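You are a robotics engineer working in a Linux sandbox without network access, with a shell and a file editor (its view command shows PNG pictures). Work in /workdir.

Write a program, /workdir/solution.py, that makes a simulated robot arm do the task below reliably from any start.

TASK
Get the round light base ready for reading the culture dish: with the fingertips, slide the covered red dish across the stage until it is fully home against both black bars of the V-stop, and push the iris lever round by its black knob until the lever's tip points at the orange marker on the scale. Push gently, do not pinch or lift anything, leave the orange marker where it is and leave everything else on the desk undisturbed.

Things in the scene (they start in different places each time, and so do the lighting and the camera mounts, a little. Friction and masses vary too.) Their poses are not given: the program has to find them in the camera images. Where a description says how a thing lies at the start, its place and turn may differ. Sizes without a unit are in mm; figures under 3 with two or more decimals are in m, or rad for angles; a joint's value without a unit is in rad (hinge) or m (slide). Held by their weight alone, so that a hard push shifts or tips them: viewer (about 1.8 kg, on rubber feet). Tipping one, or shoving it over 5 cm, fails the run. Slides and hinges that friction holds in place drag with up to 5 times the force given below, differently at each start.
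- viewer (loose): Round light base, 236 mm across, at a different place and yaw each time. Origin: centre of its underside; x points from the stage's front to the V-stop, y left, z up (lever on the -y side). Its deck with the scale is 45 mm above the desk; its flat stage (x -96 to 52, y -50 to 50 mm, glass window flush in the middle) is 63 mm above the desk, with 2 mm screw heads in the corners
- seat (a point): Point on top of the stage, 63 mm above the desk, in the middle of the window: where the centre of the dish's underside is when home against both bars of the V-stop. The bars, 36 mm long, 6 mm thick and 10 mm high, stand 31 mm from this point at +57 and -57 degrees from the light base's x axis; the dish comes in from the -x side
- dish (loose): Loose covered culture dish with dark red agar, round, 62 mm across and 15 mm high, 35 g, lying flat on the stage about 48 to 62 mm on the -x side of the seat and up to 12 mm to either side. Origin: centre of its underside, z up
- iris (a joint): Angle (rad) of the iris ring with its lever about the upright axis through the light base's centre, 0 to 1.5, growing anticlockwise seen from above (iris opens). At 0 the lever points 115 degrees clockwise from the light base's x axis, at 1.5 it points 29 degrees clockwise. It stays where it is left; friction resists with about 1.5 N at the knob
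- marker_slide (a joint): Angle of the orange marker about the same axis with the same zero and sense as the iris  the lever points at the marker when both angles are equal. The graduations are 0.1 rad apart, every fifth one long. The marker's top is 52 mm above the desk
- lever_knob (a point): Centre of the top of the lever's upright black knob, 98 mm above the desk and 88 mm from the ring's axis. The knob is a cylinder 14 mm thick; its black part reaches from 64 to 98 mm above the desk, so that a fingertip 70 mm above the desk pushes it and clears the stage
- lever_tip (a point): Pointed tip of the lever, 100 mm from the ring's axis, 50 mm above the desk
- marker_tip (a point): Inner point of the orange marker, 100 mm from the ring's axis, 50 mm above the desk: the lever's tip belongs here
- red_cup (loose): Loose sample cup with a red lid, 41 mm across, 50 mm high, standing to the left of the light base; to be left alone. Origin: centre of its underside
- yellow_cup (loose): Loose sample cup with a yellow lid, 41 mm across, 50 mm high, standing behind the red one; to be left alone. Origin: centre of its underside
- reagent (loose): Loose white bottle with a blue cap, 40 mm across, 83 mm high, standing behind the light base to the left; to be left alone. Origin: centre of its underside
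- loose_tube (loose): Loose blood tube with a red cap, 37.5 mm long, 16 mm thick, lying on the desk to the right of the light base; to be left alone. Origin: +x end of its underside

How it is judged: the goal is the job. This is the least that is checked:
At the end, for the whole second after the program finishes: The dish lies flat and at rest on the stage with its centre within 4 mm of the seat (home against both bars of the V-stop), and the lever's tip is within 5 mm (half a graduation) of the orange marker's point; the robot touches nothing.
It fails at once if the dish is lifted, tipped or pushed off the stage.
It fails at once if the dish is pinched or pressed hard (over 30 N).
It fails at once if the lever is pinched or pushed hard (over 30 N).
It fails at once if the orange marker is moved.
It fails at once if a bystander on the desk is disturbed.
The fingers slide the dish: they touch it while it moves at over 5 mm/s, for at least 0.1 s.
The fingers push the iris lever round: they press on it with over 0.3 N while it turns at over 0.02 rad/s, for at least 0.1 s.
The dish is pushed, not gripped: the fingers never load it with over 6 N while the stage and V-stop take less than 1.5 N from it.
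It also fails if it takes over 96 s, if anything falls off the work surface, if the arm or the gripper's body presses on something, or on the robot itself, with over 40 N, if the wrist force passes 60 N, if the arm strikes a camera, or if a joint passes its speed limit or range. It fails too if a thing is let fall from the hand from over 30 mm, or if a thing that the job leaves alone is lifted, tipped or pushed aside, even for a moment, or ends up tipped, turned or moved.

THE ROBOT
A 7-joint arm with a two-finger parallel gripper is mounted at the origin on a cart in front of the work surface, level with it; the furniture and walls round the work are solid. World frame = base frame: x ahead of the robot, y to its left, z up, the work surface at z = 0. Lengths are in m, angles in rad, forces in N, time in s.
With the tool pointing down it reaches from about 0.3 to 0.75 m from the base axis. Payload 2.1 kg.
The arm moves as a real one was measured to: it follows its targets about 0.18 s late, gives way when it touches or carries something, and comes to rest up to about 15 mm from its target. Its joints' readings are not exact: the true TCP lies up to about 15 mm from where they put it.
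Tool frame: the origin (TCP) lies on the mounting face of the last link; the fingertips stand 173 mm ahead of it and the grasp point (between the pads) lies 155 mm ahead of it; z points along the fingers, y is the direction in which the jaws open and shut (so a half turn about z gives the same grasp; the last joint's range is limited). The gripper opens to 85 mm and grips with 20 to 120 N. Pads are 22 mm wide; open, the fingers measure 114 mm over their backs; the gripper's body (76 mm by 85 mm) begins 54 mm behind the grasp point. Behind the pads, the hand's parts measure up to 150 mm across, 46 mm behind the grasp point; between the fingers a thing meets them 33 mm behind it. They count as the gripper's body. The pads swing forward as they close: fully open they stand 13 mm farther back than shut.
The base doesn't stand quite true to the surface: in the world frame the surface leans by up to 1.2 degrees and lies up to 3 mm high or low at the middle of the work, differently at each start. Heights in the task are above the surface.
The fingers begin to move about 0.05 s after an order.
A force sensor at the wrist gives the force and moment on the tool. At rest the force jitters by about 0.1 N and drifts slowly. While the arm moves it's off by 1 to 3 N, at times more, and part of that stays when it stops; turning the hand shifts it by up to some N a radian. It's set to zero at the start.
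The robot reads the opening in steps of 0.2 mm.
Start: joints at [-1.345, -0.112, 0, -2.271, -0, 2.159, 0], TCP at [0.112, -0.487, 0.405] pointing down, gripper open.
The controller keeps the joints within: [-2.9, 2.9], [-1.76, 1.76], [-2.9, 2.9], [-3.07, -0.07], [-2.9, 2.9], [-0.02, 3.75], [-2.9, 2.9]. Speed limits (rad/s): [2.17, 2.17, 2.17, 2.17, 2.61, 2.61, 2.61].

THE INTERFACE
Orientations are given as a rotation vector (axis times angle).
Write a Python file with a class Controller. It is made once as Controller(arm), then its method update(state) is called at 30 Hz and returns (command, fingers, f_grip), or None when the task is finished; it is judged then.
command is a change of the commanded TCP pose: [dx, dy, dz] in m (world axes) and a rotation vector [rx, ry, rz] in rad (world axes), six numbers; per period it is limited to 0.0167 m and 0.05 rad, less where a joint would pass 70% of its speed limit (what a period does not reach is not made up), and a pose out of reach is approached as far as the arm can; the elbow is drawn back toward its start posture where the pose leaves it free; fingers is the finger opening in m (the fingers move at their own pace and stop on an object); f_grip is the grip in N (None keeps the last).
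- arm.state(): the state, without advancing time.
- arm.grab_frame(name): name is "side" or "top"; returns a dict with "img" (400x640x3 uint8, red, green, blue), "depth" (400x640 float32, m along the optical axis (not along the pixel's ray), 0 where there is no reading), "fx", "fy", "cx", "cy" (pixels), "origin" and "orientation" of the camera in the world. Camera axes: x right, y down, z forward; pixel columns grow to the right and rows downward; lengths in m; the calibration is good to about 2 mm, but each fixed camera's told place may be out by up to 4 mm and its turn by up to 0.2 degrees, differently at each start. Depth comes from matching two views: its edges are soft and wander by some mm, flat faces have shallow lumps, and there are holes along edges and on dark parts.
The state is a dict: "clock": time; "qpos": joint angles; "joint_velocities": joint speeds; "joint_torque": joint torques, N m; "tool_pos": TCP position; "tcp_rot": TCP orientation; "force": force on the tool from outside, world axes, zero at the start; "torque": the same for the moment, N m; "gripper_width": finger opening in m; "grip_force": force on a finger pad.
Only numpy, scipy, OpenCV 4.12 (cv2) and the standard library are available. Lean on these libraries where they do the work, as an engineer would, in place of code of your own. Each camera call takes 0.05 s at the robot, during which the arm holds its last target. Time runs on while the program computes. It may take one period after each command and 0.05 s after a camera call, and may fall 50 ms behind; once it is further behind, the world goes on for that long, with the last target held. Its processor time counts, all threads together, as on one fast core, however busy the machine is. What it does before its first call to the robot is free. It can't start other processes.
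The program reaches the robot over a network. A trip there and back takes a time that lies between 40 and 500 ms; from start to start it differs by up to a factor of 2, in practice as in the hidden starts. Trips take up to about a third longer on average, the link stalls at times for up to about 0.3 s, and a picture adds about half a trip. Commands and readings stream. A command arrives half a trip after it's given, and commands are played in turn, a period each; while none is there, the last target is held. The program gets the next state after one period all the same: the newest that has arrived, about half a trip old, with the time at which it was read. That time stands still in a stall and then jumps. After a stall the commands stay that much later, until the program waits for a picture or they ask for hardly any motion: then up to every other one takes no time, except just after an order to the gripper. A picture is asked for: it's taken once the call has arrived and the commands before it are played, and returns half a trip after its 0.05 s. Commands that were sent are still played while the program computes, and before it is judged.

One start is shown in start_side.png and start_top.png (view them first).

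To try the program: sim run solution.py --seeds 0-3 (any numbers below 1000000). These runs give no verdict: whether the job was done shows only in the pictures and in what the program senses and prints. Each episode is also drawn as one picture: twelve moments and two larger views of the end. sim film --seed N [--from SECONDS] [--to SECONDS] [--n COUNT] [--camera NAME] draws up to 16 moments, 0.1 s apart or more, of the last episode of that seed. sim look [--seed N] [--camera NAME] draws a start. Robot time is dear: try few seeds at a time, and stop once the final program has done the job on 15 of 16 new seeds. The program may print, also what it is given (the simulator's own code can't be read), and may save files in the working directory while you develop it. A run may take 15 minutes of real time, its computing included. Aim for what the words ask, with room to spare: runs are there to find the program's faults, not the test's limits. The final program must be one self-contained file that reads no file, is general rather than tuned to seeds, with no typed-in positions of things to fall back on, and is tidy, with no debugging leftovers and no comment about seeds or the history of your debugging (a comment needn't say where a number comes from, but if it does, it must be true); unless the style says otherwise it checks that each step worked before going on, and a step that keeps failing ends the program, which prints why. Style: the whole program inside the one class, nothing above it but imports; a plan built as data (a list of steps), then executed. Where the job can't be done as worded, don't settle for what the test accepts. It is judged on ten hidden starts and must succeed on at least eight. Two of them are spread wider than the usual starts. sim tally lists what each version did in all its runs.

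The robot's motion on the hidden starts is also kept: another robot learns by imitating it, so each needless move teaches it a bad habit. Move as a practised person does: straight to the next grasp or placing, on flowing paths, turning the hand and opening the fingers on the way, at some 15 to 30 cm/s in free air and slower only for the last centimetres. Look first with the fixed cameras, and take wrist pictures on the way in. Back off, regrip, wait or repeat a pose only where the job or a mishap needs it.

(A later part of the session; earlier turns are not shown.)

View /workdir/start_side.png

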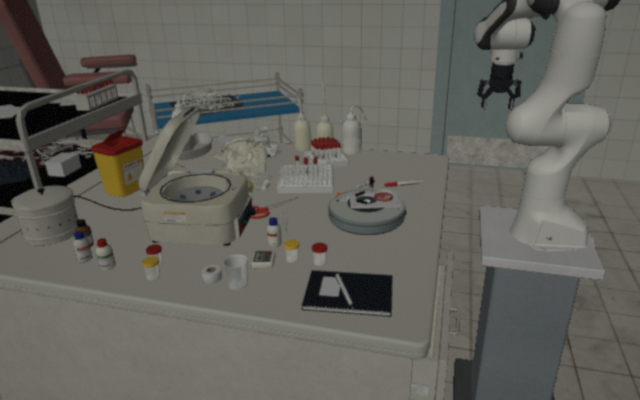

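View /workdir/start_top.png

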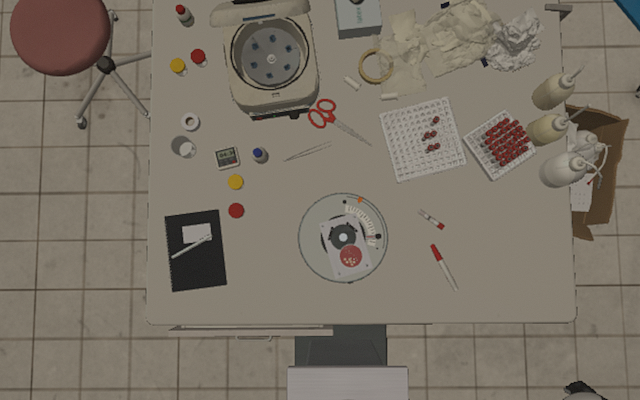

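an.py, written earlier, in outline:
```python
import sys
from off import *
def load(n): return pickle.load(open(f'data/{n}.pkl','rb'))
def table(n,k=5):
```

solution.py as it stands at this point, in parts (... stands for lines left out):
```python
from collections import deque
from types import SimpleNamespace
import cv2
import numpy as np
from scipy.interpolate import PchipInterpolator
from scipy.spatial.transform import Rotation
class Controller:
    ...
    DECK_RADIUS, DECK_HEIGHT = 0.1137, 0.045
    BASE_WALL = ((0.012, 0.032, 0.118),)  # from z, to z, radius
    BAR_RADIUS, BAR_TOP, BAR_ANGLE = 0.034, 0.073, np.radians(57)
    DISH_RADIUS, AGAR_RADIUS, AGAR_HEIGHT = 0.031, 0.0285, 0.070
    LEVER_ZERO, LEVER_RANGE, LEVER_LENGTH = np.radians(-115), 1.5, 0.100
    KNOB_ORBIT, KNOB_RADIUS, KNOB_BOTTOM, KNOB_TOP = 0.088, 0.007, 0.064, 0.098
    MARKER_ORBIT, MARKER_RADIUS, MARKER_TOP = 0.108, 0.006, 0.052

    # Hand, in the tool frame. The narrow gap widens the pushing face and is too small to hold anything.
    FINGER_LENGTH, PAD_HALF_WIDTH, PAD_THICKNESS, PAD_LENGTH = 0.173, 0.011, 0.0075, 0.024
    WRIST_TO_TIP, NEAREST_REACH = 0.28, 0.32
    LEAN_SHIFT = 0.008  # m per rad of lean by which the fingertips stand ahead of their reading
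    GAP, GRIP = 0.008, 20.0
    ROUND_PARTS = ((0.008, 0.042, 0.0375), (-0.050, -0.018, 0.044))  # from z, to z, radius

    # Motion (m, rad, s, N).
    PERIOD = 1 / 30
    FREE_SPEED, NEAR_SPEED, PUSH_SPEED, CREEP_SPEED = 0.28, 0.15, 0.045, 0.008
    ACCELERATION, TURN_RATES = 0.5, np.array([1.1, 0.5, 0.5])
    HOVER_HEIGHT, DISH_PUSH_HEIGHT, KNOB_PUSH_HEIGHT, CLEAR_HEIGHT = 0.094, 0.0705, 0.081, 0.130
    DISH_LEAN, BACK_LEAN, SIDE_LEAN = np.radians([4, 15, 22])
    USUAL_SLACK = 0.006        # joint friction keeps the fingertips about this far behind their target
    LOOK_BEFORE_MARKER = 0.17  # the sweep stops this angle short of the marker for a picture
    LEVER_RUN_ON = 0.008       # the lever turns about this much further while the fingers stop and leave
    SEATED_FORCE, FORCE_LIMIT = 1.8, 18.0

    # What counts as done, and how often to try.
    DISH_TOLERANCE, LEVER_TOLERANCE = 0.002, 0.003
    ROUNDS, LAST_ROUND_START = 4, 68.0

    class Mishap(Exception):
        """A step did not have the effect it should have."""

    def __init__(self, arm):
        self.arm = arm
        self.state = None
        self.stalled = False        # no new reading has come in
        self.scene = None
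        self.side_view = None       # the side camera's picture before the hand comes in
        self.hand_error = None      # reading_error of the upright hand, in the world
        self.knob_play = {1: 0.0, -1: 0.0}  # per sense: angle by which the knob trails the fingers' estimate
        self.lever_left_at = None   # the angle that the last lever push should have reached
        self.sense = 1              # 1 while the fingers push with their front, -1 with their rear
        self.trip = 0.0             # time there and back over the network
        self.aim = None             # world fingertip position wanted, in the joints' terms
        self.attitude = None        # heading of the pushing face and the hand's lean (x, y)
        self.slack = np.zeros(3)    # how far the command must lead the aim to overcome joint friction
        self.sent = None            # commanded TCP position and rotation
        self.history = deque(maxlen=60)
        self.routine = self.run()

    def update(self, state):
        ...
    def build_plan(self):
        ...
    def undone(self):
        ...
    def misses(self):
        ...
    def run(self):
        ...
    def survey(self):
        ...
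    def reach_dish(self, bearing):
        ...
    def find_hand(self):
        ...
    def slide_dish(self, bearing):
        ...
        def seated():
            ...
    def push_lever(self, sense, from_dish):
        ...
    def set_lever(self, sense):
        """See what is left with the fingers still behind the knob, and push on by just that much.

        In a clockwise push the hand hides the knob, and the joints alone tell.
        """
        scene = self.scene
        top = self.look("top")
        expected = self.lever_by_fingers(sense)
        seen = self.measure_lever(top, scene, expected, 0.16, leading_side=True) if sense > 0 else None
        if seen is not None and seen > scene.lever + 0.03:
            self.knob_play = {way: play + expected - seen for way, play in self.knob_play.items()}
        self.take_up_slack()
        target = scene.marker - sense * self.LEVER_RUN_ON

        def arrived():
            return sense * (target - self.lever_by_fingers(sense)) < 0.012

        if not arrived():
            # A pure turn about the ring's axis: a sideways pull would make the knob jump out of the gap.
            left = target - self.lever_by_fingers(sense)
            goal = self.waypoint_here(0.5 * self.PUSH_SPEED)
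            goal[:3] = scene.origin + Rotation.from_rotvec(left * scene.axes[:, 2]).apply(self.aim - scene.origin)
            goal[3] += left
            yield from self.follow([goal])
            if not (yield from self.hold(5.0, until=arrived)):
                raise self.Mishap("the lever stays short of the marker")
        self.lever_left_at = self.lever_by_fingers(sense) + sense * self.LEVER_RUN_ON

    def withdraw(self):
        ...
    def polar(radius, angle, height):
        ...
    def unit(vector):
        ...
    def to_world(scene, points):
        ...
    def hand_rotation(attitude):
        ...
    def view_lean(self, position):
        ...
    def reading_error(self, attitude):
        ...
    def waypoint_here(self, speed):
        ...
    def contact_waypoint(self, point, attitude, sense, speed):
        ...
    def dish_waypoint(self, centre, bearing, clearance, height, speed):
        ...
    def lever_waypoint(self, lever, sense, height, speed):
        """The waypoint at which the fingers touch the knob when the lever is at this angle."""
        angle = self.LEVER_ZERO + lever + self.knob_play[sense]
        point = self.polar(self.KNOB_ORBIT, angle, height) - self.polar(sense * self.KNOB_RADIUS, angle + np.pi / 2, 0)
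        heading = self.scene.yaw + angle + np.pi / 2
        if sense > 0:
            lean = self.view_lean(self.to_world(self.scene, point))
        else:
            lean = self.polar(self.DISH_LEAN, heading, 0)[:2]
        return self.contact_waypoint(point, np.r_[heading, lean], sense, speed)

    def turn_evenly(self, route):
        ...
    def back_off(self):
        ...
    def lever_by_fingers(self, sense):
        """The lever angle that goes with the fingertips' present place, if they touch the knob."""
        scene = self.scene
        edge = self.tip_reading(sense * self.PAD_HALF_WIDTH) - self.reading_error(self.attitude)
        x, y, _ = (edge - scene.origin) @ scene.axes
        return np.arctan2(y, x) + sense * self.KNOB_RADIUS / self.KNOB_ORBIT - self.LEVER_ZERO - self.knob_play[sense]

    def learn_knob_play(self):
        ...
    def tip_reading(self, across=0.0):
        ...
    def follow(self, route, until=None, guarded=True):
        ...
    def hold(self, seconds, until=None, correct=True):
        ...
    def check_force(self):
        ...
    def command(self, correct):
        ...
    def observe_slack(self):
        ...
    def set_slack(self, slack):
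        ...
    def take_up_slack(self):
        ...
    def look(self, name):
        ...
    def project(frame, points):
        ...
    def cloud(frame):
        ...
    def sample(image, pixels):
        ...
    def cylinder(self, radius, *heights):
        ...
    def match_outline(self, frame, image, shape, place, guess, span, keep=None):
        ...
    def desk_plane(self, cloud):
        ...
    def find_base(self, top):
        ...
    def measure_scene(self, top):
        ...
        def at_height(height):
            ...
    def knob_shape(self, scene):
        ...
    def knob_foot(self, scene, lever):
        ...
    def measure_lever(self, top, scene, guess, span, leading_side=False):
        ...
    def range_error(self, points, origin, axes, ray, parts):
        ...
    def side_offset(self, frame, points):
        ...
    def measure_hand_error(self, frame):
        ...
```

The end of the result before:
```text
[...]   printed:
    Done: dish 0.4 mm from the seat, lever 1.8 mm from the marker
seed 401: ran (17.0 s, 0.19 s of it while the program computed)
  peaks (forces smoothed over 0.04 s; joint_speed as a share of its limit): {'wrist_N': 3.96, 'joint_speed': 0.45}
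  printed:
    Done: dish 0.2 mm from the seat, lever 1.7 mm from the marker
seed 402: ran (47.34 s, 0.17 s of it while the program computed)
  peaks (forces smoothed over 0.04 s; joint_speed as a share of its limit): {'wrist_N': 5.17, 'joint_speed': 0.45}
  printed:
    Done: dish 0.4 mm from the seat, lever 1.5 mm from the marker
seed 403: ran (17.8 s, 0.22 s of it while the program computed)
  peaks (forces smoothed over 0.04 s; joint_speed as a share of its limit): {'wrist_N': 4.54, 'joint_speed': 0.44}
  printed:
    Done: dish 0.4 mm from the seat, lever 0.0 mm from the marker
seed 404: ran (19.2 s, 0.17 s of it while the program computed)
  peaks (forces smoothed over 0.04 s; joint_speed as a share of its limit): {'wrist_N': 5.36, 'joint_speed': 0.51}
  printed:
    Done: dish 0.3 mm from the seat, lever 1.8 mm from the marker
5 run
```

```bash
cd /workdir; cat solution.py tail.py > dev.py; sim run dev.py --seeds 401-402 | tee o.txt; python3 an.py 5 $(grep -o 'r_0[0-9._]*' o.txt) | grep -v -e slide_dish -e reach_dish | cut -c1-130 | head -150
cat > d4.py <<'E'
from an import *
from types import SimpleNamespace as N
for n in sys.argv[1:]:
    L,P,sc,he,so=load(n);c=Controller(None);c.hand_error=he
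    for p in P[3:]:
        if p[0]!='top':continue
        a=Arm();a.st=p[2];a.f=dict(top=p[3]);c.arm=a;c.con=[];t=c.look('top');c.scene=N(**P[2][4]);c.attitude=L[p[1]-1][3];e=c.lever_by_fingers(1);m=c.scene.marker
        o=[c.measure_lever(t,c.scene,m-.1,.25,k) for k in(True,False)]
        print(n,L[p[1]-1][4],'%.3f'%(e-m),[None if x is None else round(x-m,3) for x in o],c.con)
E
python3 d4.py $(grep -o 'r_0[0-9._]*' o.txt)
```

View /workdir/a.png

```text
seed 401: ran (17.06 s, 0.25 s of it while the program computed)
  peaks (forces smoothed over 0.04 s; joint_speed as a share of its limit): {'wrist_N': 3.96, 'joint_speed': 0.45}
  printed:
    Done: dish 0.2 mm from the seat, lever 1.7 mm from the marker
    hand [ 8.2 -0.8  0.7] play {1: -0.016, -1: 0.014} over 0.017 trip 0.33
    r_0.509_0.036
seed 402: ran (47.43 s, 0.27 s of it while the program computed)
  peaks (forces smoothed over 0.04 s; joint_speed as a share of its limit): {'wrist_N': 5.17, 'joint_speed': 0.45}
  printed:
    Done: dish 0.4 mm from the seat, lever 1.5 mm from the marker
    hand [ 9.3 -2.4  3. ] play {1: -0.021, -1: -0.035} over 0.015 trip 0.52
    r_0.471_0.099
seed 401 drawn, picture: /workdir/pics/film_44_401.png
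seed 402 drawn, picture: /workdir/pics/film_44_402.png
2 run
r_0.509_0.036 o [511.6 105.9   2.8] yaw 14.999999999999998 dish [-49.1   3. ] 0.28200000000000003 0.9405 [np.float64(0.21), np.flo
 4.28 find_hand  [-113.7    9.4   93.3] [-129.5  -22.7  115.2] [0. 0. 0.] [-0.3  0.5  0.9]
 8.23 push_lever [ 23.8 356.5  70.3] [ 30.5 369.3  69.1] [ 4.8 -4.8  0.1] [-2.5 -0.5  1. ]
 8.38 push_lever [ 32.8 358.5  73.4] [ 30.4 369.3  69.1] [ 4.8 -4.8  0.1] [-2.5 -0.4  0.7]
 8.57 push_lever [ 50.6 366.1  79.6] [ 30.4 369.5  69.2] [ 4.8 -4.8  0.1] [-3.4  0.1  1. ]
 8.72 push_lever [  55.9 -171.4   83. ] [ 30.3 369.5  69.1] [ 4.8 -4.8  0.1] [-4.1  0.1  1.5]
 8.91 push_lever [  64.6 -140.9   85.4] [ 30.3 369.6  69.1] [ 4.8 -4.8  0.1] [-3.3  0.5  1.8]
 9.07 push_lever [  79.8 -116.1   87.2] [ 31.6 366.   69.2] [ 4.8 -4.8  0.1] [ 0.7 -0.9  0.2]
 9.22 push_lever [  89.3 -102.3   87.1] [ 38.8 366.3  70.9] [ 4.8 -4.8  0.1] [-0.5  0.2  0.2]
 9.40 push_lever [ 90.2 -89.   82.6] [  46.8 -163.9   76. ] [ 4.8 -4.8  0.1] [-0.5  0.1 -0.1]
 9.53 push_lever [ 91.  -81.3  81.3] [  55.7 -135.8   79.2] [ 4.8 -4.8  0.1] [-0.9 -0.1  0.5]
 9.72 push_lever [ 91.8 -74.1  81. ] [  81.7 -103.3   81.1] [ 4.8 -4.8  0.1] [ 0.3 -1.3 -0.9]
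 9.88 push_lever [ 91.5 -67.   81. ] [ 95.3 -97.   81.7] [ 4.8 -4.8  0.1] [-1.3 -0.7  0.3]
10.06 push_lever [ 91.4 -60.   81. ] [ 96.6 -88.9  83.5] [ 5.1 -4.4  0. ] [-0.6 -0.8  0.4]
10.25 push_lever [ 91.2 -52.9  81. ] [ 94.6 -80.7  82. ] [ 5.8 -3.4 -0.3] [ 0.  -0.1 -0.4]
10.38 push_lever [ 91.  -45.8  81. ] [ 95.7 -74.8  80.9] [ 6.3 -2.8 -0.2] [-0.4 -1.  -0.9]
10.55 push_lever [ 90.8 -38.6  81. ] [ 96.7 -67.7  80.6] [ 6.5 -2.   0. ] [-0.5 -0.2  0.2]
10.73 push_lever [ 90.5 -31.5  81. ] [ 95.9 -60.4  80.7] [ 6.6 -1.4  0.1] [ 0.1  0.2 -0.2]
10.88 push_lever [ 90.3 -24.4  81. ] [ 94.6 -55.1  80.3] [ 6.7 -0.9  0.2] [-1.6 -0.1  0.8]
11.07 push_lever [ 90.  -18.6  81. ] [ 93.9 -48.6  80.3] [ 6.7 -0.6  0.3] [-1.8 -1.4  0. ]
11.23 push_lever [ 90.  -18.4  81. ] [ 93.4 -42.   80.3] [ 6.7 -0.5  0.3] [-2.6 -2.5 -0.4]
11.39 push_lever [ 90.  -18.4  81. ] [ 93.1 -35.3  80.3] [ 6.7 -0.5  0.3] [-1.7 -2.6 -0.6]
12.18 set_lever  [ 91.7 -18.5  80.3] [ 92.4 -20.7  80.1] [8.8 2.1 1.1] [-1.  -3.2 -0.7]
12.34 set_lever  [ 91.2 -14.9  80.3] [ 92.4 -20.8  80.1] [8.8 2.1 1.1] [-1.2 -3.  -0.8]
12.51 set_lever  [ 90.8 -11.4  80.4] [ 92.3 -20.7  80.1] [8.8 2.1 1.1] [-1.  -3.4 -0.8]
12.68 set_lever  [90.5 -7.8 80.5] [ 92.2 -19.4  80.1] [8.8 2.1 1.1] [-1.4 -3.8 -1.6]
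12.82 set_lever  [90.4 -4.2 80.5] [ 92.  -16.7  80.1] [8.7 2.2 1.2] [-0.7 -4.3 -1.6]
12.98 set_lever  [90.4 -2.  80.5] [ 91.8 -13.2  80.1] [8.6 2.3 1.2] [-0.6 -3.5 -1.3]
13.18 set_lever  [90.4 -2.  80.5] [91.6 -8.9 80. ] [8.6 2.4 1.3] [-0.8 -4.  -2. ]
13.32 set_lever  [90.4 -2.  80.5] [91.4 -5.6 79.9] [8.6 2.6 1.4] [-0.7 -4.6 -1.9]
13.51 withdraw   [90.7 -4.4 81. ] [91.3 -2.2 79.9] [8.6 2.6 1.4] [-0.4 -3.5 -1.6]
13.65 withdraw   [ 94.  -17.7  86. ] [91.2 -1.2 79.9] [8.6 2.6 1.4] [-0.4 -4.  -1.8]
13.82 withdraw   [ 99.4 -28.9 102.1] [91.2 -1.1 79.9] [8.6 2.6 1.4] [-0.3 -3.8 -1.8]
13.98 withdraw   [102.7 -33.5 128.8] [91.5 -1.2 80. ] [8.6 2.6 1.4] [-0.3 -2.6 -1.7]
14.18 withdraw   [111.  -42.2 145. ] [94.2 -3.5 80.5] [8.6 2.6 1.4] [-0.2  0.1 -1.3]
14.34 withdraw   [132.3 -56.9 159.8] [100.6 -10.9  88.2] [8.6 2.6 1.4] [-0.6 -1.6 -1.3]
14.50 withdraw   [155.5 -67.  165.9] [104.8 -15.7 110.8] [8.6 2.6 1.4] [ 0.3 -0.7 -0.7]
14.68 withdraw   [168.6 -71.2 167. ] [109.3 -23.  136.9] [8.6 2.6 1.4] [ 0.5 -1.  -0.4]
14.84 withdraw   [170.7 -71.8 167.1] [123.1 -38.6 152.4] [8.6 2.6 1.4] [ 1.4 -0.1  0.1]
14.99            [ -65.2 -157.8  167.1] [ -24.5 -142.   160.9] [8.6 2.6 1.4] [-0.7 -0.4  0.4]
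r_0.471_0.099 o [445.9 159.8  -0.9] yaw -1.5000000000000002 dish [-56.9  -5. ] 0.37949999999999995 1.302 [np.float64(0.3), np.floa
 4.99 find_hand  [-123.1   -7.8   91.1] [-92.3 -73.8 120.9] [0. 0. 0.] [-0.1  0.9  0.5]
 9.98 push_lever [ 24.6 326.9  70.8] [  29.9 -207.3   69.2] [ 5.2 -4.3 -0.1] [-1.8  0.1  1.3]
10.12 push_lever [ 38.6 338.5  75.4] [  29.8 -207.2   69.2] [ 5.2 -4.3 -0.1] [-2.7  0.4  1.5]
10.37 push_lever [  53.4 -202.7   81.1] [  29.7 -207.2   69.2] [ 5.2 -4.3 -0.1] [-3.5  0.5  2. ]
10.52 push_lever [  58.9 -179.2   85. ] [  29.7 -207.2   69.2] [ 5.2 -4.3 -0.1] [-4.   0.5  2.4]
10.72 push_lever [  71.8 -149.7   87.6] [  29.7 -207.2   69.2] [ 5.2 -4.3 -0.1] [-4.2  0.6  2.6]
10.84 push_lever [  86.5 -132.5   88.5] [ 29.9 345.2  69.1] [ 5.2 -4.3 -0.1] [-0.9 -0.2  1.3]
11.06 push_lever [  90.2 -118.3   84.7] [ 37.5 345.1  69.7] [ 5.2 -4.3 -0.1] [-0.1 -0.2  0.4]
11.22 push_lever [  90.5 -108.3   82. ] [  46.  -190.4   73.9] [ 5.2 -4.3 -0.1] [0.1 1.4 0.1]
11.39 push_lever [  91.4 -101.    81.2] [  57.6 -151.8   79.3] [ 5.2 -4.3 -0.1] [-0.3 -0.3 -0.1]
11.55 push_lever [ 91.9 -93.8  80.9] [  76.2 -125.    81.3] [ 5.2 -4.3 -0.1] [ 0.1 -0.4  0.2]
11.68 push_lever [ 91.8 -86.8  81. ] [  88.8 -117.    81.2] [ 5.2 -4.3 -0.1] [ 0.3  0.6 -0.2]
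11.78 push_lever [ 91.8 -79.7  81. ] [  95.6 -113.6   80.5] [ 5.6 -3.8  0.3] [ 0.1 -0.7 -0.5]
11.99 push_lever [ 91.7 -72.6  81. ] [  99.8 -107.2   82.3] [ 6.9 -1.4  0.5] [ 0.4 -0.3  0.2]
12.19 push_lever [ 91.6 -65.5  81. ] [  97.6 -100.5   82.6] [ 7.3 -0.5 -0. ] [-0.2  0.7  0.4]
12.32 push_lever [ 91.4 -58.4  81. ] [ 97.3 -95.3  81.9] [ 7.2 -0.1 -0.3] [-0.2 -0.6 -0. ]
12.56 push_lever [ 91.3 -51.3  81. ] [ 97.1 -85.4  81.4] [ 6.9  0.2 -0.4] [-0.1  0.4 -0.5]
12.69 push_lever [ 91.1 -44.2  81. ] [ 96.8 -79.7  81.9] [ 6.7  0.5 -0.4] [-2.4 -0.1 -0.2]
12.83 push_lever [ 90.9 -37.1  81. ] [ 96.5 -74.8  81.6] [ 6.9  1.1 -0.3] [-1.7 -1.1  0.5]
13.07 push_lever [ 90.7 -30.   81. ] [ 96.2 -65.5  81.5] [ 7.1  2.1 -0.3] [-1.2 -0.7  1.1]
13.22 push_lever [ 90.4 -22.9  81. ] [ 95.5 -59.5  81.2] [ 7.   2.8 -0.3] [-1.3 -1.1  0.3]
13.38 push_lever [ 90.3 -18.1  81. ] [ 94.5 -53.   80.8] [ 7.1  3.2 -0.3] [-0.7 -1.7  0.6]
13.57 push_lever [ 90.3 -18.1  81. ] [ 93.6 -45.5  80.7] [ 7.1  3.2 -0.3] [-1.1 -1.3  0.8]
13.68 push_lever [ 90.3 -18.1  81. ] [ 93.6 -40.5  80.8] [ 7.1  3.2 -0.3] [-0.5 -1.8  1.4]
14.72 set_lever  [ 92.1 -16.   80.8] [ 92.7 -19.   80.5] [ 6.6  5.6 -0.1] [-0.3 -1.7  0.8]
14.91 set_lever  [ 91.6 -12.5  80.9] [ 92.7 -19.   80.5] [ 6.6  5.6 -0.1] [-0.2 -1.8  0.7]
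14.99 set_lever  [91.2 -8.9 81. ] [ 92.7 -19.   80.5] [ 6.6  5.6 -0.1] [-0.4 -1.9  0.7]
15.23 set_lever  [91.1 -5.3 81. ] [ 92.7 -19.   80.6] [ 6.6  5.6 -0.1] [-0.2 -2.1  0.7]
15.38 set_lever  [91.  -1.8 81.1] [ 92.5 -18.4  80.6] [ 6.6  5.6 -0.1] [-0.4 -3.1  0.2]
15.53 set_lever  [91.1 -0.3 81.1] [ 92.4 -16.4  80.6] [ 6.5  5.6 -0.1] [-0.1 -2.2 -0.1]
15.72 set_lever  [91.1 -0.3 81.1] [ 92.2 -12.2  80.6] [ 6.5  5.8 -0. ] [ 0.8 -3.1 -0.4]
15.87 set_lever  [91.1 -0.3 81.1] [92.  -8.7 80.6] [6.3 5.9 0. ] [ 0.8 -3.2 -0.4]
16.04 set_lever  [91.1 -0.3 81.1] [91.8 -4.7 80.6] [6.3 5.9 0.1] [ 0.8 -2.7 -0.7]
16.20 withdraw   [91.3 -2.7 81.6] [91.6 -1.2 80.5] [6.3 5.9 0.2] [ 1.1 -2.2 -0.2]
16.39 withdraw   [ 94.3 -16.1  86.4] [91.5  0.8 80.5] [6.3 5.9 0.2] [ 1.3 -2.5 -0.7]
16.53 withdraw   [ 99.7 -28.4 101.8] [91.5  0.9 80.5] [6.3 5.9 0.2] [ 1.1 -2.5 -0.7]
16.74 withdraw   [103.9 -34.5 126.3] [91.5  1.  80.6] [6.3 5.9 0.2] [ 1.1 -2.6 -0.9]
16.89 withdraw   [113.1 -45.3 140.5] [91.6  0.9 80.6] [6.3 5.9 0.2] [ 1.  -2.3 -0.9]
17.04 withdraw   [134.6 -61.6 154. ] [92.5  0.3 80.6] [6.3 5.9 0.2] [ 0.1  0.1 -0.1]
17.15 withdraw   [157.6 -72.5 159.3] [94.6 -2.7 80.6] [6.3 5.9 0.2] [0.7 0.2 0. ]
17.29 withdraw   [170.8 -77.1 160.1] [ 99.6 -10.8  86.3] [6.3 5.9 0.2] [-0.2  0.4 -1.4]
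17.57 withdraw   [173.2 -77.9 160.1] [107.9 -22.5 123.7] [6.3 5.9 0.2] [0.4 0.7 0.4]
17.73 withdraw   [173.2 -77.9 160.1] [118.2 -37.4 139.9] [6.3 5.9 0.2] [ 0.8 -0.3  0.6]
18.72 push_lever [156.9 -72.8 160.3] [165.7 -72.1 155.5] [-0.8 -3.6 -0. ] [ 0.3 -0.3  0.2]
18.82 push_lever [139.  -66.7 160. ] [165.7 -72.1 155.5] [-0.8 -3.6 -0. ] [ 0.2 -0.4  0.4]
19.07 push_lever [118.6 -56.6 159.4] [165.7 -72.  155.5] [-0.8 -3.6 -0. ] [ 0.4 -0.4  0.2]
19.24 push_lever [100.5 -42.5 158.5] [165.7 -72.1 155.5] [-0.8 -3.6 -0. ] [ 0.4 -0.5  0.3]
19.33 push_lever [ 86.2 -23.  157. ] [165.6 -72.1 155.5] [-0.8 -3.6 -0. ] [ 0.4 -0.6 -0. ]
19.57 push_lever [ 77.9   2.5 154.8] [151.4 -72.3 155.8] [-0.8 -3.6 -0. ] [ 0.4 -0.8 -0.7]
19.75 push_lever [ 77.4  31.  151.4] [128.  -67.4 160.1] [-0.8 -3.6 -0. ] [ 0.3 -0.2 -0.2]
19.91 push_lever [ 84.7  56.6 145.8] [107.1 -58.  161.7] [-0.8 -3.6 -0. ] [0.3 0.1 0.6]
20.06 push_lever [ 93.8  71.6 136.2] [ 91.2 -45.1 160.3] [-0.8 -3.6 -0. ] [1.  1.1 0.8]
20.25 push_lever [ 95.   73.5 123. ] [ 76.3 -21.1 157.3] [-0.8 -3.6 -0. ] [-0.4 -0.5 -0.3]
20.40 push_lever [ 94.6  72.  103.7] [ 70.7   4.  154.5] [-0.8 -3.6 -0. ] [0.4 0.7 0.8]
20.59 push_lever [94.2 70.  89.9] [ 72.7  28.3 149.7] [-0.8 -3.6 -0. ] [ 0.4 -0.1 -0.7]
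20.73 push_lever [93.9 67.1 80.8] [ 76.3  48.5 145.3] [-0.8 -3.6 -0. ] [-0.2  1.3  0.2]
20.93 push_lever [93.  60.4 79.6] [ 82.8  69.1 134. ] [-0.8 -3.6 -0. ] [0.5 1.  0.3]
21.08 push_lever [92.9 53.1 79.6] [ 86.   73.4 117.9] [-0.8 -3.6 -0. ] [1.4 0.  0.2]
21.25 push_lever [92.9 46.4 79.6] [85.3 69.2 98. ] [-0.8 -3.6 -0. ] [ 0.4  0.2 -1. ]
21.43 push_lever [92.9 45.7 79.6] [85.1 64.9 83.1] [-0.8 -3.6 -0. ] [ 0.4 -0.8 -0.1]
21.57 push_lever [92.9 45.7 79.6] [86.1 62.3 77.3] [-0.8 -3.6 -0. ] [ 0.7  0.1 -0.5]
22.62 set_lever  [93.7 41.  74.4] [93.6 42.7 74.5] [-0.7 -0.3  5.1] [ 0.   0.1 -0.2]
22.77 set_lever  [93.8 37.9 74.4] [93.6 42.6 74.5] [-0.7 -0.3  5.1] [ 0.1  0.1 -0.1]
22.88 set_lever  [93.8 37.9 74.4] [93.7 42.5 74.5] [-0.7 -0.2  5.1] [ 0.1 -0.1  0.1]
23.06 set_lever  [93.8 37.9 74.4] [93.7 42.5 74.6] [-0.7 -0.2  5.1] [ 0.2 -0.   0. ]
23.28 set_lever  [93.8 37.9 74.4] [94.4 41.5 74.5] [-0.8 -0.1  5.1] [-0.   0.1  0. ]
23.43 set_lever  [93.8 37.9 74.4] [96.  39.5 74.4] [-1.3  0.1  5.1] [ 0.4 -0.1  0.4]
23.62 withdraw   [94.7 40.  75. ] [96.7 38.6 74.4] [-1.6  0.2  5.1] [0.4 0.  0.1]
23.73 withdraw   [101.5  51.6  79.4] [96.7 38.7 74.4] [-1.6  0.2  5.1] [0.3 0.  0.2]
23.97 withdraw   [106.3  57.5  89.3] [96.5 38.9 74.4] [-1.6  0.2  5.1] [ 0.2  0.2 -0.1]
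24.09 withdraw   [102.   50.3 107.2] [96.5 38.9 74.4] [-1.6  0.2  5.1] [ 0.3  0.1 -0.2]
24.27 withdraw   [ 95.1  33.1 127.1] [96.3 39.2 74.4] [-1.6  0.2  5.1] [ 0.3  0.1 -0.4]
24.42 withdraw   [ 92.3   5.6 138.9] [95.6 40.5 74.6] [-1.6  0.2  5.1] [-0.6 -0.6  0.2]
24.61 withdraw   [101.1 -26.4 149. ] [98.8 49.9 80.6] [-1.6  0.2  5.1] [ 0.2  0.6 -1.2]
24.68 withdraw   [123.7 -53.4 156. ] [100.8  53.   84.1] [-1.6  0.2  5.1] [ 0.6 -0.   0. ]
24.93 withdraw   [149.5 -69.  159.2] [104.2  51.6 106.7] [-1.6  0.2  5.1] [0.2 2.5 0.7]
25.12 withdraw   [166.9 -75.9 160. ] [100.5  33.6 128.5] [-1.6  0.2  5.1] [0.9 0.7 1.4]
25.29 withdraw   [173.  -78.  160.1] [ 99.4   3.4 141.9] [-1.6  0.2  5.1] [ 0.2 -1.5 -0.2]
25.42 withdraw   [173.1 -78.  160.1] [106.3 -20.9 148.4] [-1.6  0.2  5.1] [ 1.   0.1 -1.3]
26.46 push_lever [167.  -78.  165.3] [175.9 -77.2 159.1] [-0.9 -3.6 -0. ] [-0.  -0.2  0.1]
26.67 push_lever [153.5 -74.2 165.1] [175.9 -77.2 159.1] [-0.9 -3.6 -0. ] [ 0.2 -0.5 -0.1]
26.82 push_lever [132.2 -66.2 164.7] [175.9 -77.2 159.1] [-0.9 -3.6 -0. ] [ 0.3 -0.3 -0.1]
26.94 push_lever [112.4 -55.  163.8] [176.  -77.2 159.1] [-0.9 -3.6 -0. ] [ 0.1 -0.3 -0.1]
27.19 push_lever [ 95.4 -39.3 162.4] [175.5 -77.2 159.1] [-0.9 -3.6 -0. ] [ 0.1 -0.9  0.4]
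27.35 push_lever [ 82.7 -17.8 160.4] [167.6 -77.5 159.4] [-0.9 -3.6 -0. ] [-0.2 -0.9 -0.6]
27.52 push_lever [ 76.7   9.1 157.4] [145.4 -75.4 163.5] [-0.9 -3.6 -0. ] [ 0.2 -0.9  0.9]
27.68 push_lever [ 78.8  37.2 152.9] [121.5 -68.1 166.8] [-0.9 -3.6 -0. ] [ 0.7  0.1 -0.1]
27.86 push_lever [ 87.9  60.6 144.9] [100.2 -55.9 165.7] [-0.9 -3.6 -0. ] [0.7 0.2 0.4]
27.98 push_lever [ 94.8  70.9 132.9] [ 88.7 -44.8 163.9] [-0.9 -3.6 -0. ] [-0.1 -0.4 -0.4]
28.14 push_lever [ 94.8  70.6 115.1] [ 76.3 -22.8 161.1] [-0.9 -3.6 -0. ] [ 0.2  0.4 -0.2]
28.35 push_lever [94.4 68.8 97.6] [ 71.2  13.2 156.3] [-0.9 -3.6 -0. ] [ 0.3 -0.2  1.2]
28.42 push_lever [94.  66.6 85.8] [ 71.7  25.1 154.1] [-0.9 -3.6 -0. ] [ 0.1 -0.1  0.3]
28.70 push_lever [93.6 62.1 79.7] [ 81.3  63.2 138. ] [-0.9 -3.6 -0. ] [0.4 1.1 0.2]
28.80 push_lever [92.8 55.  79.6] [ 84.4  68.3 128.7] [-0.9 -3.6 -0. ] [ 0.5  0.6 -0.2]
28.94 push_lever [92.9 47.7 79.6] [ 86.1  69.1 111.6] [-0.9 -3.6 -0. ] [-0.1  0.3  0.3]
29.19 push_lever [92.9 43.2 79.6] [84.8 63.4 86.2] [-0.2 -3.4 -0. ] [-0.3 -0.7 -0.9]
29.35 push_lever [92.9 43.2 79.6] [85.6 61.3 79.2] [-0.2 -3.4 -0. ] [ 0.4  0.  -0.2]
29.52 push_lever [92.9 43.2 79.6] [86.6 56.9 76.3] [-0.2 -3.4 -0. ] [-0.1  0.2  0.2]
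30.37 set_lever  [94.  37.5 75.1] [93.7 40.8 75.3] [-0.3 -0.5  4.4] [ 0.1 -0.3  0.4]
30.52 set_lever  [94.  35.4 75.1] [93.7 40.8 75.3] [-0.3 -0.6  4.4] [ 0.  -0.2  0.5]
30.70 set_lever  [94.  35.4 75.1] [93.7 40.8 75.3] [-0.3 -0.6  4.4] [ 0.2 -0.3  0.4]
30.83 set_lever  [94.  35.4 75.1] [93.7 40.8 75.3] [-0.3 -0.6  4.4] [ 0.3 -0.3  0.3]
31.02 set_lever  [94.  35.4 75.1] [94.6 39.7 75.3] [-0.4 -0.5  4.4] [-0.3 -0.1  0.3]
31.22 set_lever  [94.  35.4 75.1] [96.6 37.2 75.2] [-1.  -0.2  4.4] [ 0.5 -0.3 -0.4]
31.36 set_lever  [94.  35.4 75.1] [96.9 36.8 75.2] [-1.7  0.1  4.4] [ 0.  -0.2 -0.2]
31.58 set_lever  [94.  35.4 75.1] [96.9 36.9 75.2] [-2.3 -0.   4.4] [-0.1 -0.3 -0. ]
31.65 set_lever  [94.  35.4 75.1] [96.9 36.9 75.2] [-2.5 -0.2  4.4] [ 0.1 -0.1  0.1]
31.88 set_lever  [94.  35.4 75.1] [96.8 36.9 75.2] [-3.1 -0.3  4.4] [-0.  -0.2 -0.2]
32.09 set_lever  [94.  35.4 75.1] [96.6 37.1 75.2] [-3.7 -0.4  4.4] [-0.  -0.1  0.2]
r_0.509_0.036 push_lever -0.199 [np.float64(-0.211), np.float64(-0.212)] [65, 34]
r_0.509_0.036 withdraw -0.721 [np.float64(0.02), np.float64(0.019)] [74, 62]
r_0.471_0.099 push_lever -0.181 [np.float64(-0.209), np.float64(-0.206)] [53, 39]
r_0.471_0.099 withdraw -0.808 [np.float64(0.033), np.float64(0.032)] [57, 54]
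r_0.471_0.099 push_lever 0.480 [None, None] [5, 5]
r_0.471_0.099 withdraw -0.868 [np.float64(0.032), np.float64(0.032)] [56, 54]
r_0.471_0.099 push_lever 0.457 [None, None] [6, 5]
r_0.471_0.099 withdraw -0.885 [np.float64(0.032), np.float64(0.032)] [56, 55]
r_0.471_0.099 push_lever 0.431 [None, None] [6, 5]
r_0.471_0.099 withdraw -0.906 [np.float64(0.019), np.float64(0.017)] [66, 52]
```

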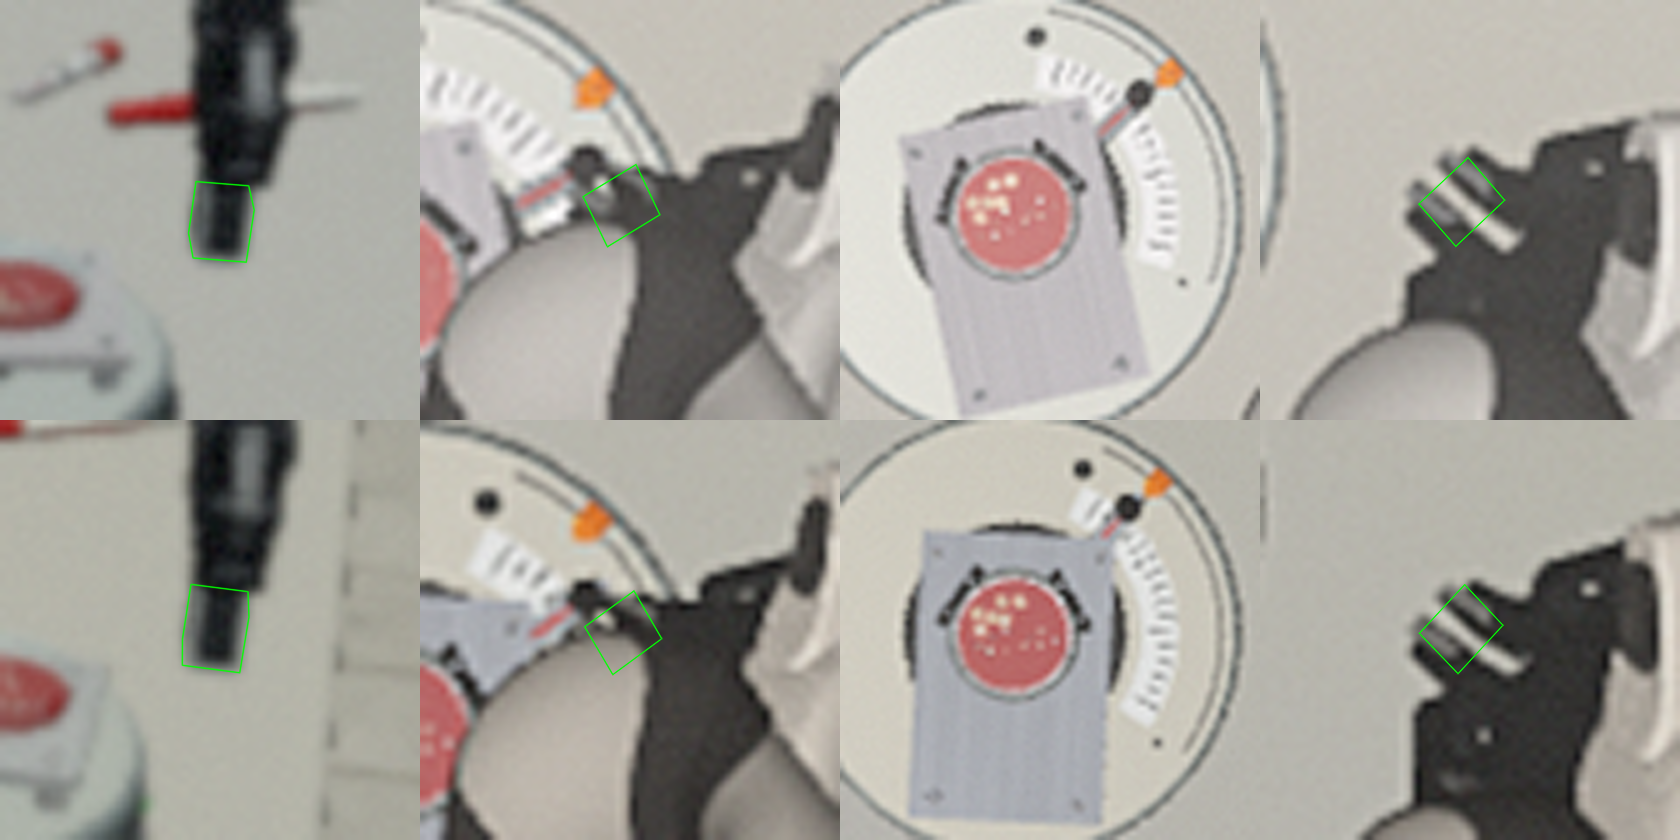

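```bash
cd /workdir; python3 - <<'E'
s=open('solution.py').read()
def rep(a,b):
    global s
    assert s.count(a)==1,a
    s=s.replace(a,b)
rep("    LEVER_RUN_ON = 0.008       # the lever turns about this much further while the fingers stop and leave","    LEVER_RUN_ON = 0.12        # share of the last push by which the lever runs on as the fingers stop and leave")
rep("        target = scene.marker - sense * self.LEVER_RUN_ON\n","        run_on = sense * self.LEVER_RUN_ON * max(sense * (scene.marker - self.lever_by_fingers(sense)), 0.0)\n        target = scene.marker - run_on\n")
rep("self.lever_by_fingers(sense) + sense * self.LEVER_RUN_ON","self.lever_by_fingers(sense) + run_on")
rep("    ROUND_PARTS =","    KNOB_STANDOFF = np.sqrt(KNOB_RADIUS ** 2 - GAP ** 2 / 4)  # of the knob's axis, with the knob in the gap\n    ROUND_PARTS =")
rep("        point = self.polar(self.KNOB_ORBIT, angle, height) - self.polar(sense * self.KNOB_RADIUS, angle + np.pi / 2, 0)\n","        point = self.polar(self.KNOB_ORBIT, angle, height)\n        point -= self.polar(sense * self.KNOB_STANDOFF, angle + np.pi / 2, 0)\n")
rep("        return np.arctan2(y, x) + sense * self.KNOB_RADIUS / self.KNOB_ORBIT - self.LEVER_ZERO - self.knob_play[sense]","        knob = np.arctan2(y, x) + sense * self.KNOB_STANDOFF / self.KNOB_ORBIT\n        return knob - self.LEVER_ZERO - self.knob_play[sense]")
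rep("{1: 0.0, -1: 0.0}  # per sense: angle by which the knob trails the fingers' estimate","{1: 0.0, -1: -0.03}  # per sense: lever angle by the fingers minus the true one")
rep("0.002, 0.003","0.002, 0.0035")
open('solution.py','w').write(s)
E
awk 'length>120{print FNR": "$0}' solution.py; python3 scr.py | tail -1; sim run solution.py --seeds 402 | grep -v drawn; sim run solution.py --seeds 500-504 | grep -v drawn
```

```text
[-1.1  -0.4  -0.26 -2.99 -0.28  2.46 -2.67] [ 0.11  0.55  0.81 -2.08  1.15  2.89  1.37] 0.7311561379505988 0.5371637134086173
seed 402: ran (20.0 s, 0.17 s of it while the program computed)
  peaks (forces smoothed over 0.04 s; joint_speed as a share of its limit): {'wrist_N': 5.16, 'joint_speed': 0.44}
  printed:
    Done: dish 0.4 mm from the seat, lever 0.7 mm from the marker
1 run
seed 500: ran (17.68 s, 0.21 s of it while the program computed)
  peaks (forces smoothed over 0.04 s; joint_speed as a share of its limit): {'wrist_N': 4.14, 'joint_speed': 0.49}
  printed:
    Done: dish 0.4 mm from the seat, lever 0.7 mm from the marker
seed 501: ran (20.1 s, 0.21 s of it while the program computed)
  peaks (forces smoothed over 0.04 s; joint_speed as a share of its limit): {'wrist_N': 5.73, 'joint_speed': 0.44}
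  printed:
    Done: dish 0.2 mm from the seat, lever 0.6 mm from the marker
seed 502: ran (18.72 s, 0.21 s of it while the program computed)
  peaks (forces smoothed over 0.04 s; joint_speed as a share of its limit): {'wrist_N': 5.07, 'joint_speed': 0.43}
  printed:
    Done: dish 0.2 mm from the seat, lever 1.5 mm from the marker
seed 503: ran (17.21 s, 0.2 s of it while the program computed)
  peaks (forces smoothed over 0.04 s; joint_speed as a share of its limit): {'wrist_N': 4.19, 'joint_speed': 0.5}
  printed:
    Done: dish 0.2 mm from the seat, lever 1.0 mm from the marker
seed 504: ran (17.52 s, 0.17 s of it while the program computed)
  peaks (forces smoothed over 0.04 s; joint_speed as a share of its limit): {'wrist_N': 3.64, 'joint_speed': 0.49}
  printed:
    Done: dish 0.1 mm from the seat, lever 0.8 mm from the marker
5 run
```

```bash
cd /workdir; sim run solution.py --seeds 505-510 | grep -v drawn; sim run solution.py --seeds 511-515 | grep -v drawn; sim tally; python3 - <<'E'
import cv2,glob,numpy as np
L=[]
for s in range(500,516):
    f=glob.glob(f'pics/film_*_{s}.png')
    im=cv2.imread(f[0])[850:1020,215:425] if f else np.zeros((170,210,3),'u1')
    L.append(cv2.resize(im,None,fx=2.3,fy=2.3,interpolation=cv2.INTER_CUBIC))
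cv2.imwrite('a.png',np.vstack([np.hstack(L[i:i+4]) for i in range(0,16,4)]))
E
```

View /workdir/a.png

```text
seed 505: ran (19.57 s, 0.21 s of it while the program computed)
  peaks (forces smoothed over 0.04 s; joint_speed as a share of its limit): {'wrist_N': 5.3, 'joint_speed': 0.42}
  printed:
    Done: dish 0.4 mm from the seat, lever 0.0 mm from the marker
seed 506: ran (17.6 s, 0.17 s of it while the program computed)
  peaks (forces smoothed over 0.04 s; joint_speed as a share of its limit): {'wrist_N': 4.73, 'joint_speed': 0.47}
  printed:
    Done: dish 0.3 mm from the seat, lever 0.9 mm from the marker
seed 507: ran (16.74 s, 0.18 s of it while the program computed)
  peaks (forces smoothed over 0.04 s; joint_speed as a share of its limit): {'wrist_N': 4.43, 'joint_speed': 0.44}
  printed:
    Done: dish 0.2 mm from the seat, lever 0.2 mm from the marker
seed 508: ran (17.3 s, 0.19 s of it while the program computed)
  peaks (forces smoothed over 0.04 s; joint_speed as a share of its limit): {'wrist_N': 3.93, 'joint_speed': 0.56}
  printed:
    Done: dish 0.2 mm from the seat, lever 0.4 mm from the marker
seed 509: ran (18.38 s, 0.16 s of it while the program computed)
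  peaks (forces smoothed over 0.04 s; joint_speed as a share of its limit): {'wrist_N': 4.34, 'joint_speed': 0.43}
  printed:
    Done: dish 0.2 mm from the seat, lever 1.6 mm from the marker
seed 510: ran (19.67 s, 0.15 s of it while the program computed)
  peaks (forces smoothed over 0.04 s; joint_speed as a share of its limit): {'wrist_N': 4.4, 'joint_speed': 0.51}
  printed:
    Done: dish 0.1 mm from the seat, lever 1.9 mm from the marker
6 run
seed 511: ran (17.51 s, 0.29 s of it while the program computed)
  peaks (forces smoothed over 0.04 s; joint_speed as a share of its limit): {'wrist_N': 4.28, 'joint_speed': 0.41}
  printed:
    Done: dish 0.2 mm from the seat, lever 2.1 mm from the marker
seed 512: ran (19.05 s, 0.3 s of it while the program computed)
  peaks (forces smoothed over 0.04 s; joint_speed as a share of its limit): {'wrist_N': 4.94, 'joint_speed': 0.51}
  printed:
    Done: dish 0.3 mm from the seat, lever 0.2 mm from the marker
seed 513: ran (17.83 s, 0.28 s of it while the program computed)
  peaks (forces smoothed over 0.04 s; joint_speed as a share of its limit): {'wrist_N': 4.25, 'joint_speed': 0.52}
  printed:
    Done: dish 0.2 mm from the seat, lever 0.7 mm from the marker
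seed 514: ran (18.87 s, 0.28 s of it while the program computed)
  peaks (forces smoothed over 0.04 s; joint_speed as a share of its limit): {'wrist_N': 4.29, 'joint_speed': 0.52}
  printed:
    Done: dish 0.3 mm from the seat, lever 0.8 mm from the marker
seed 515: ran (18.57 s, 0.17 s of it while the program computed)
  peaks (forces smoothed over 0.04 s; joint_speed as a share of its limit): {'wrist_N': 4.26, 'joint_speed': 0.44}
  printed:
    Done: dish 0.1 mm from the seat, lever 1.8 mm from the marker
5 run
version 1, probe.py: 7 runs, on seeds 0-5,205; peak wrist force 0 N, highest fall 0 mm, largest shift of a thing to be left alone 0 mm
version 2, probe2.py: 1 runs, on seeds 0; peak wrist force 18 N, highest fall 0 mm, largest shift of a thing to be left alone 0 mm
version 3, dev.py: 2 runs, on seeds 0-1; peak wrist force 7 N, highest fall 0 mm, largest shift of a thing to be left alone 0 mm
version 4, dev.py: 4 runs, on seeds 2-5; peak wrist force 12 N, highest fall 0 mm, largest shift of a thing to be left alone 3 mm
version 5, dev.py: 4 runs, on seeds 4-7; peak wrist force 6 N, highest fall 0 mm, largest shift of a thing to be left alone 0 mm
version 6, solution.py: 10 runs, on seeds 200-209; peak wrist force 5 N, highest fall 0 mm, largest shift of a thing to be left alone 0 mm
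version 7, solution.py: 7 runs, on seeds 205,300-305; peak wrist force 6 N, highest fall 0 mm, largest shift of a thing to be left alone 0 mm
version 8, dev.py: 1 runs, on seeds 304; peak wrist force 6 N, highest fall 0 mm, largest shift of a thing to be left alone 0 mm
version 9, solution.py: 6 runs, on seeds 304,400-404; peak wrist force 6 N, highest fall 0 mm, largest shift of a thing to be left alone 0 mm
version 10, dev.py: 2 runs, on seeds 401-402; peak wrist force 5 N, highest fall 0 mm, largest shift of a thing to be left alone 0 mm
version 11, solution.py as it stands: 17 runs, on seeds 402,500-515; peak wrist force 6 N, highest fall 0 mm, largest shift of a thing to be left alone 0 mm
```

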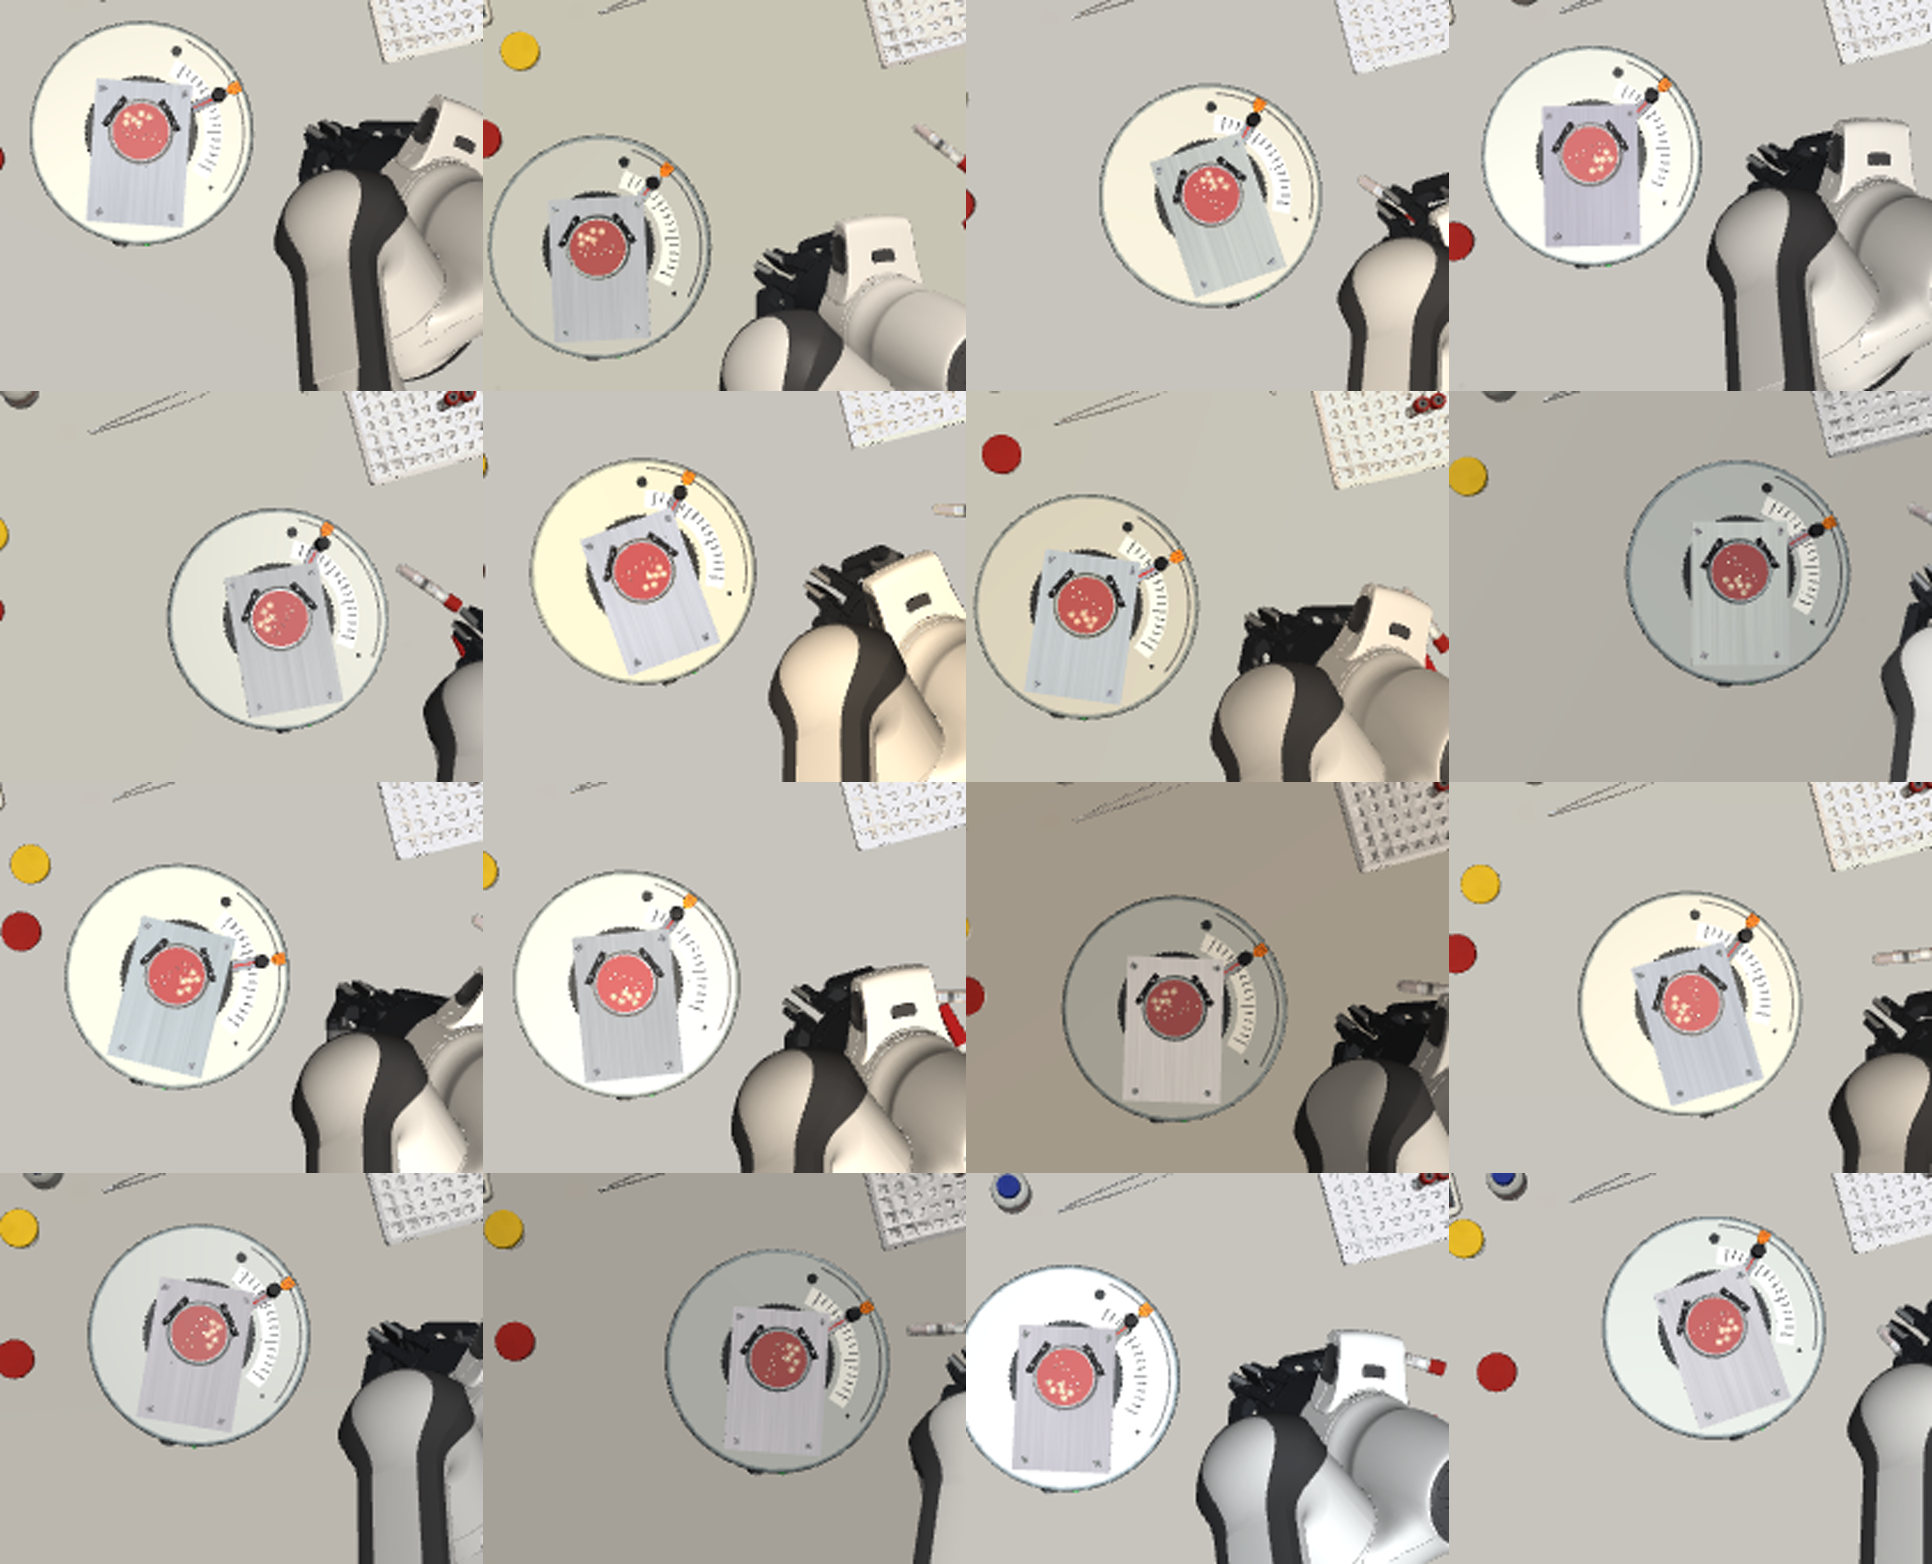

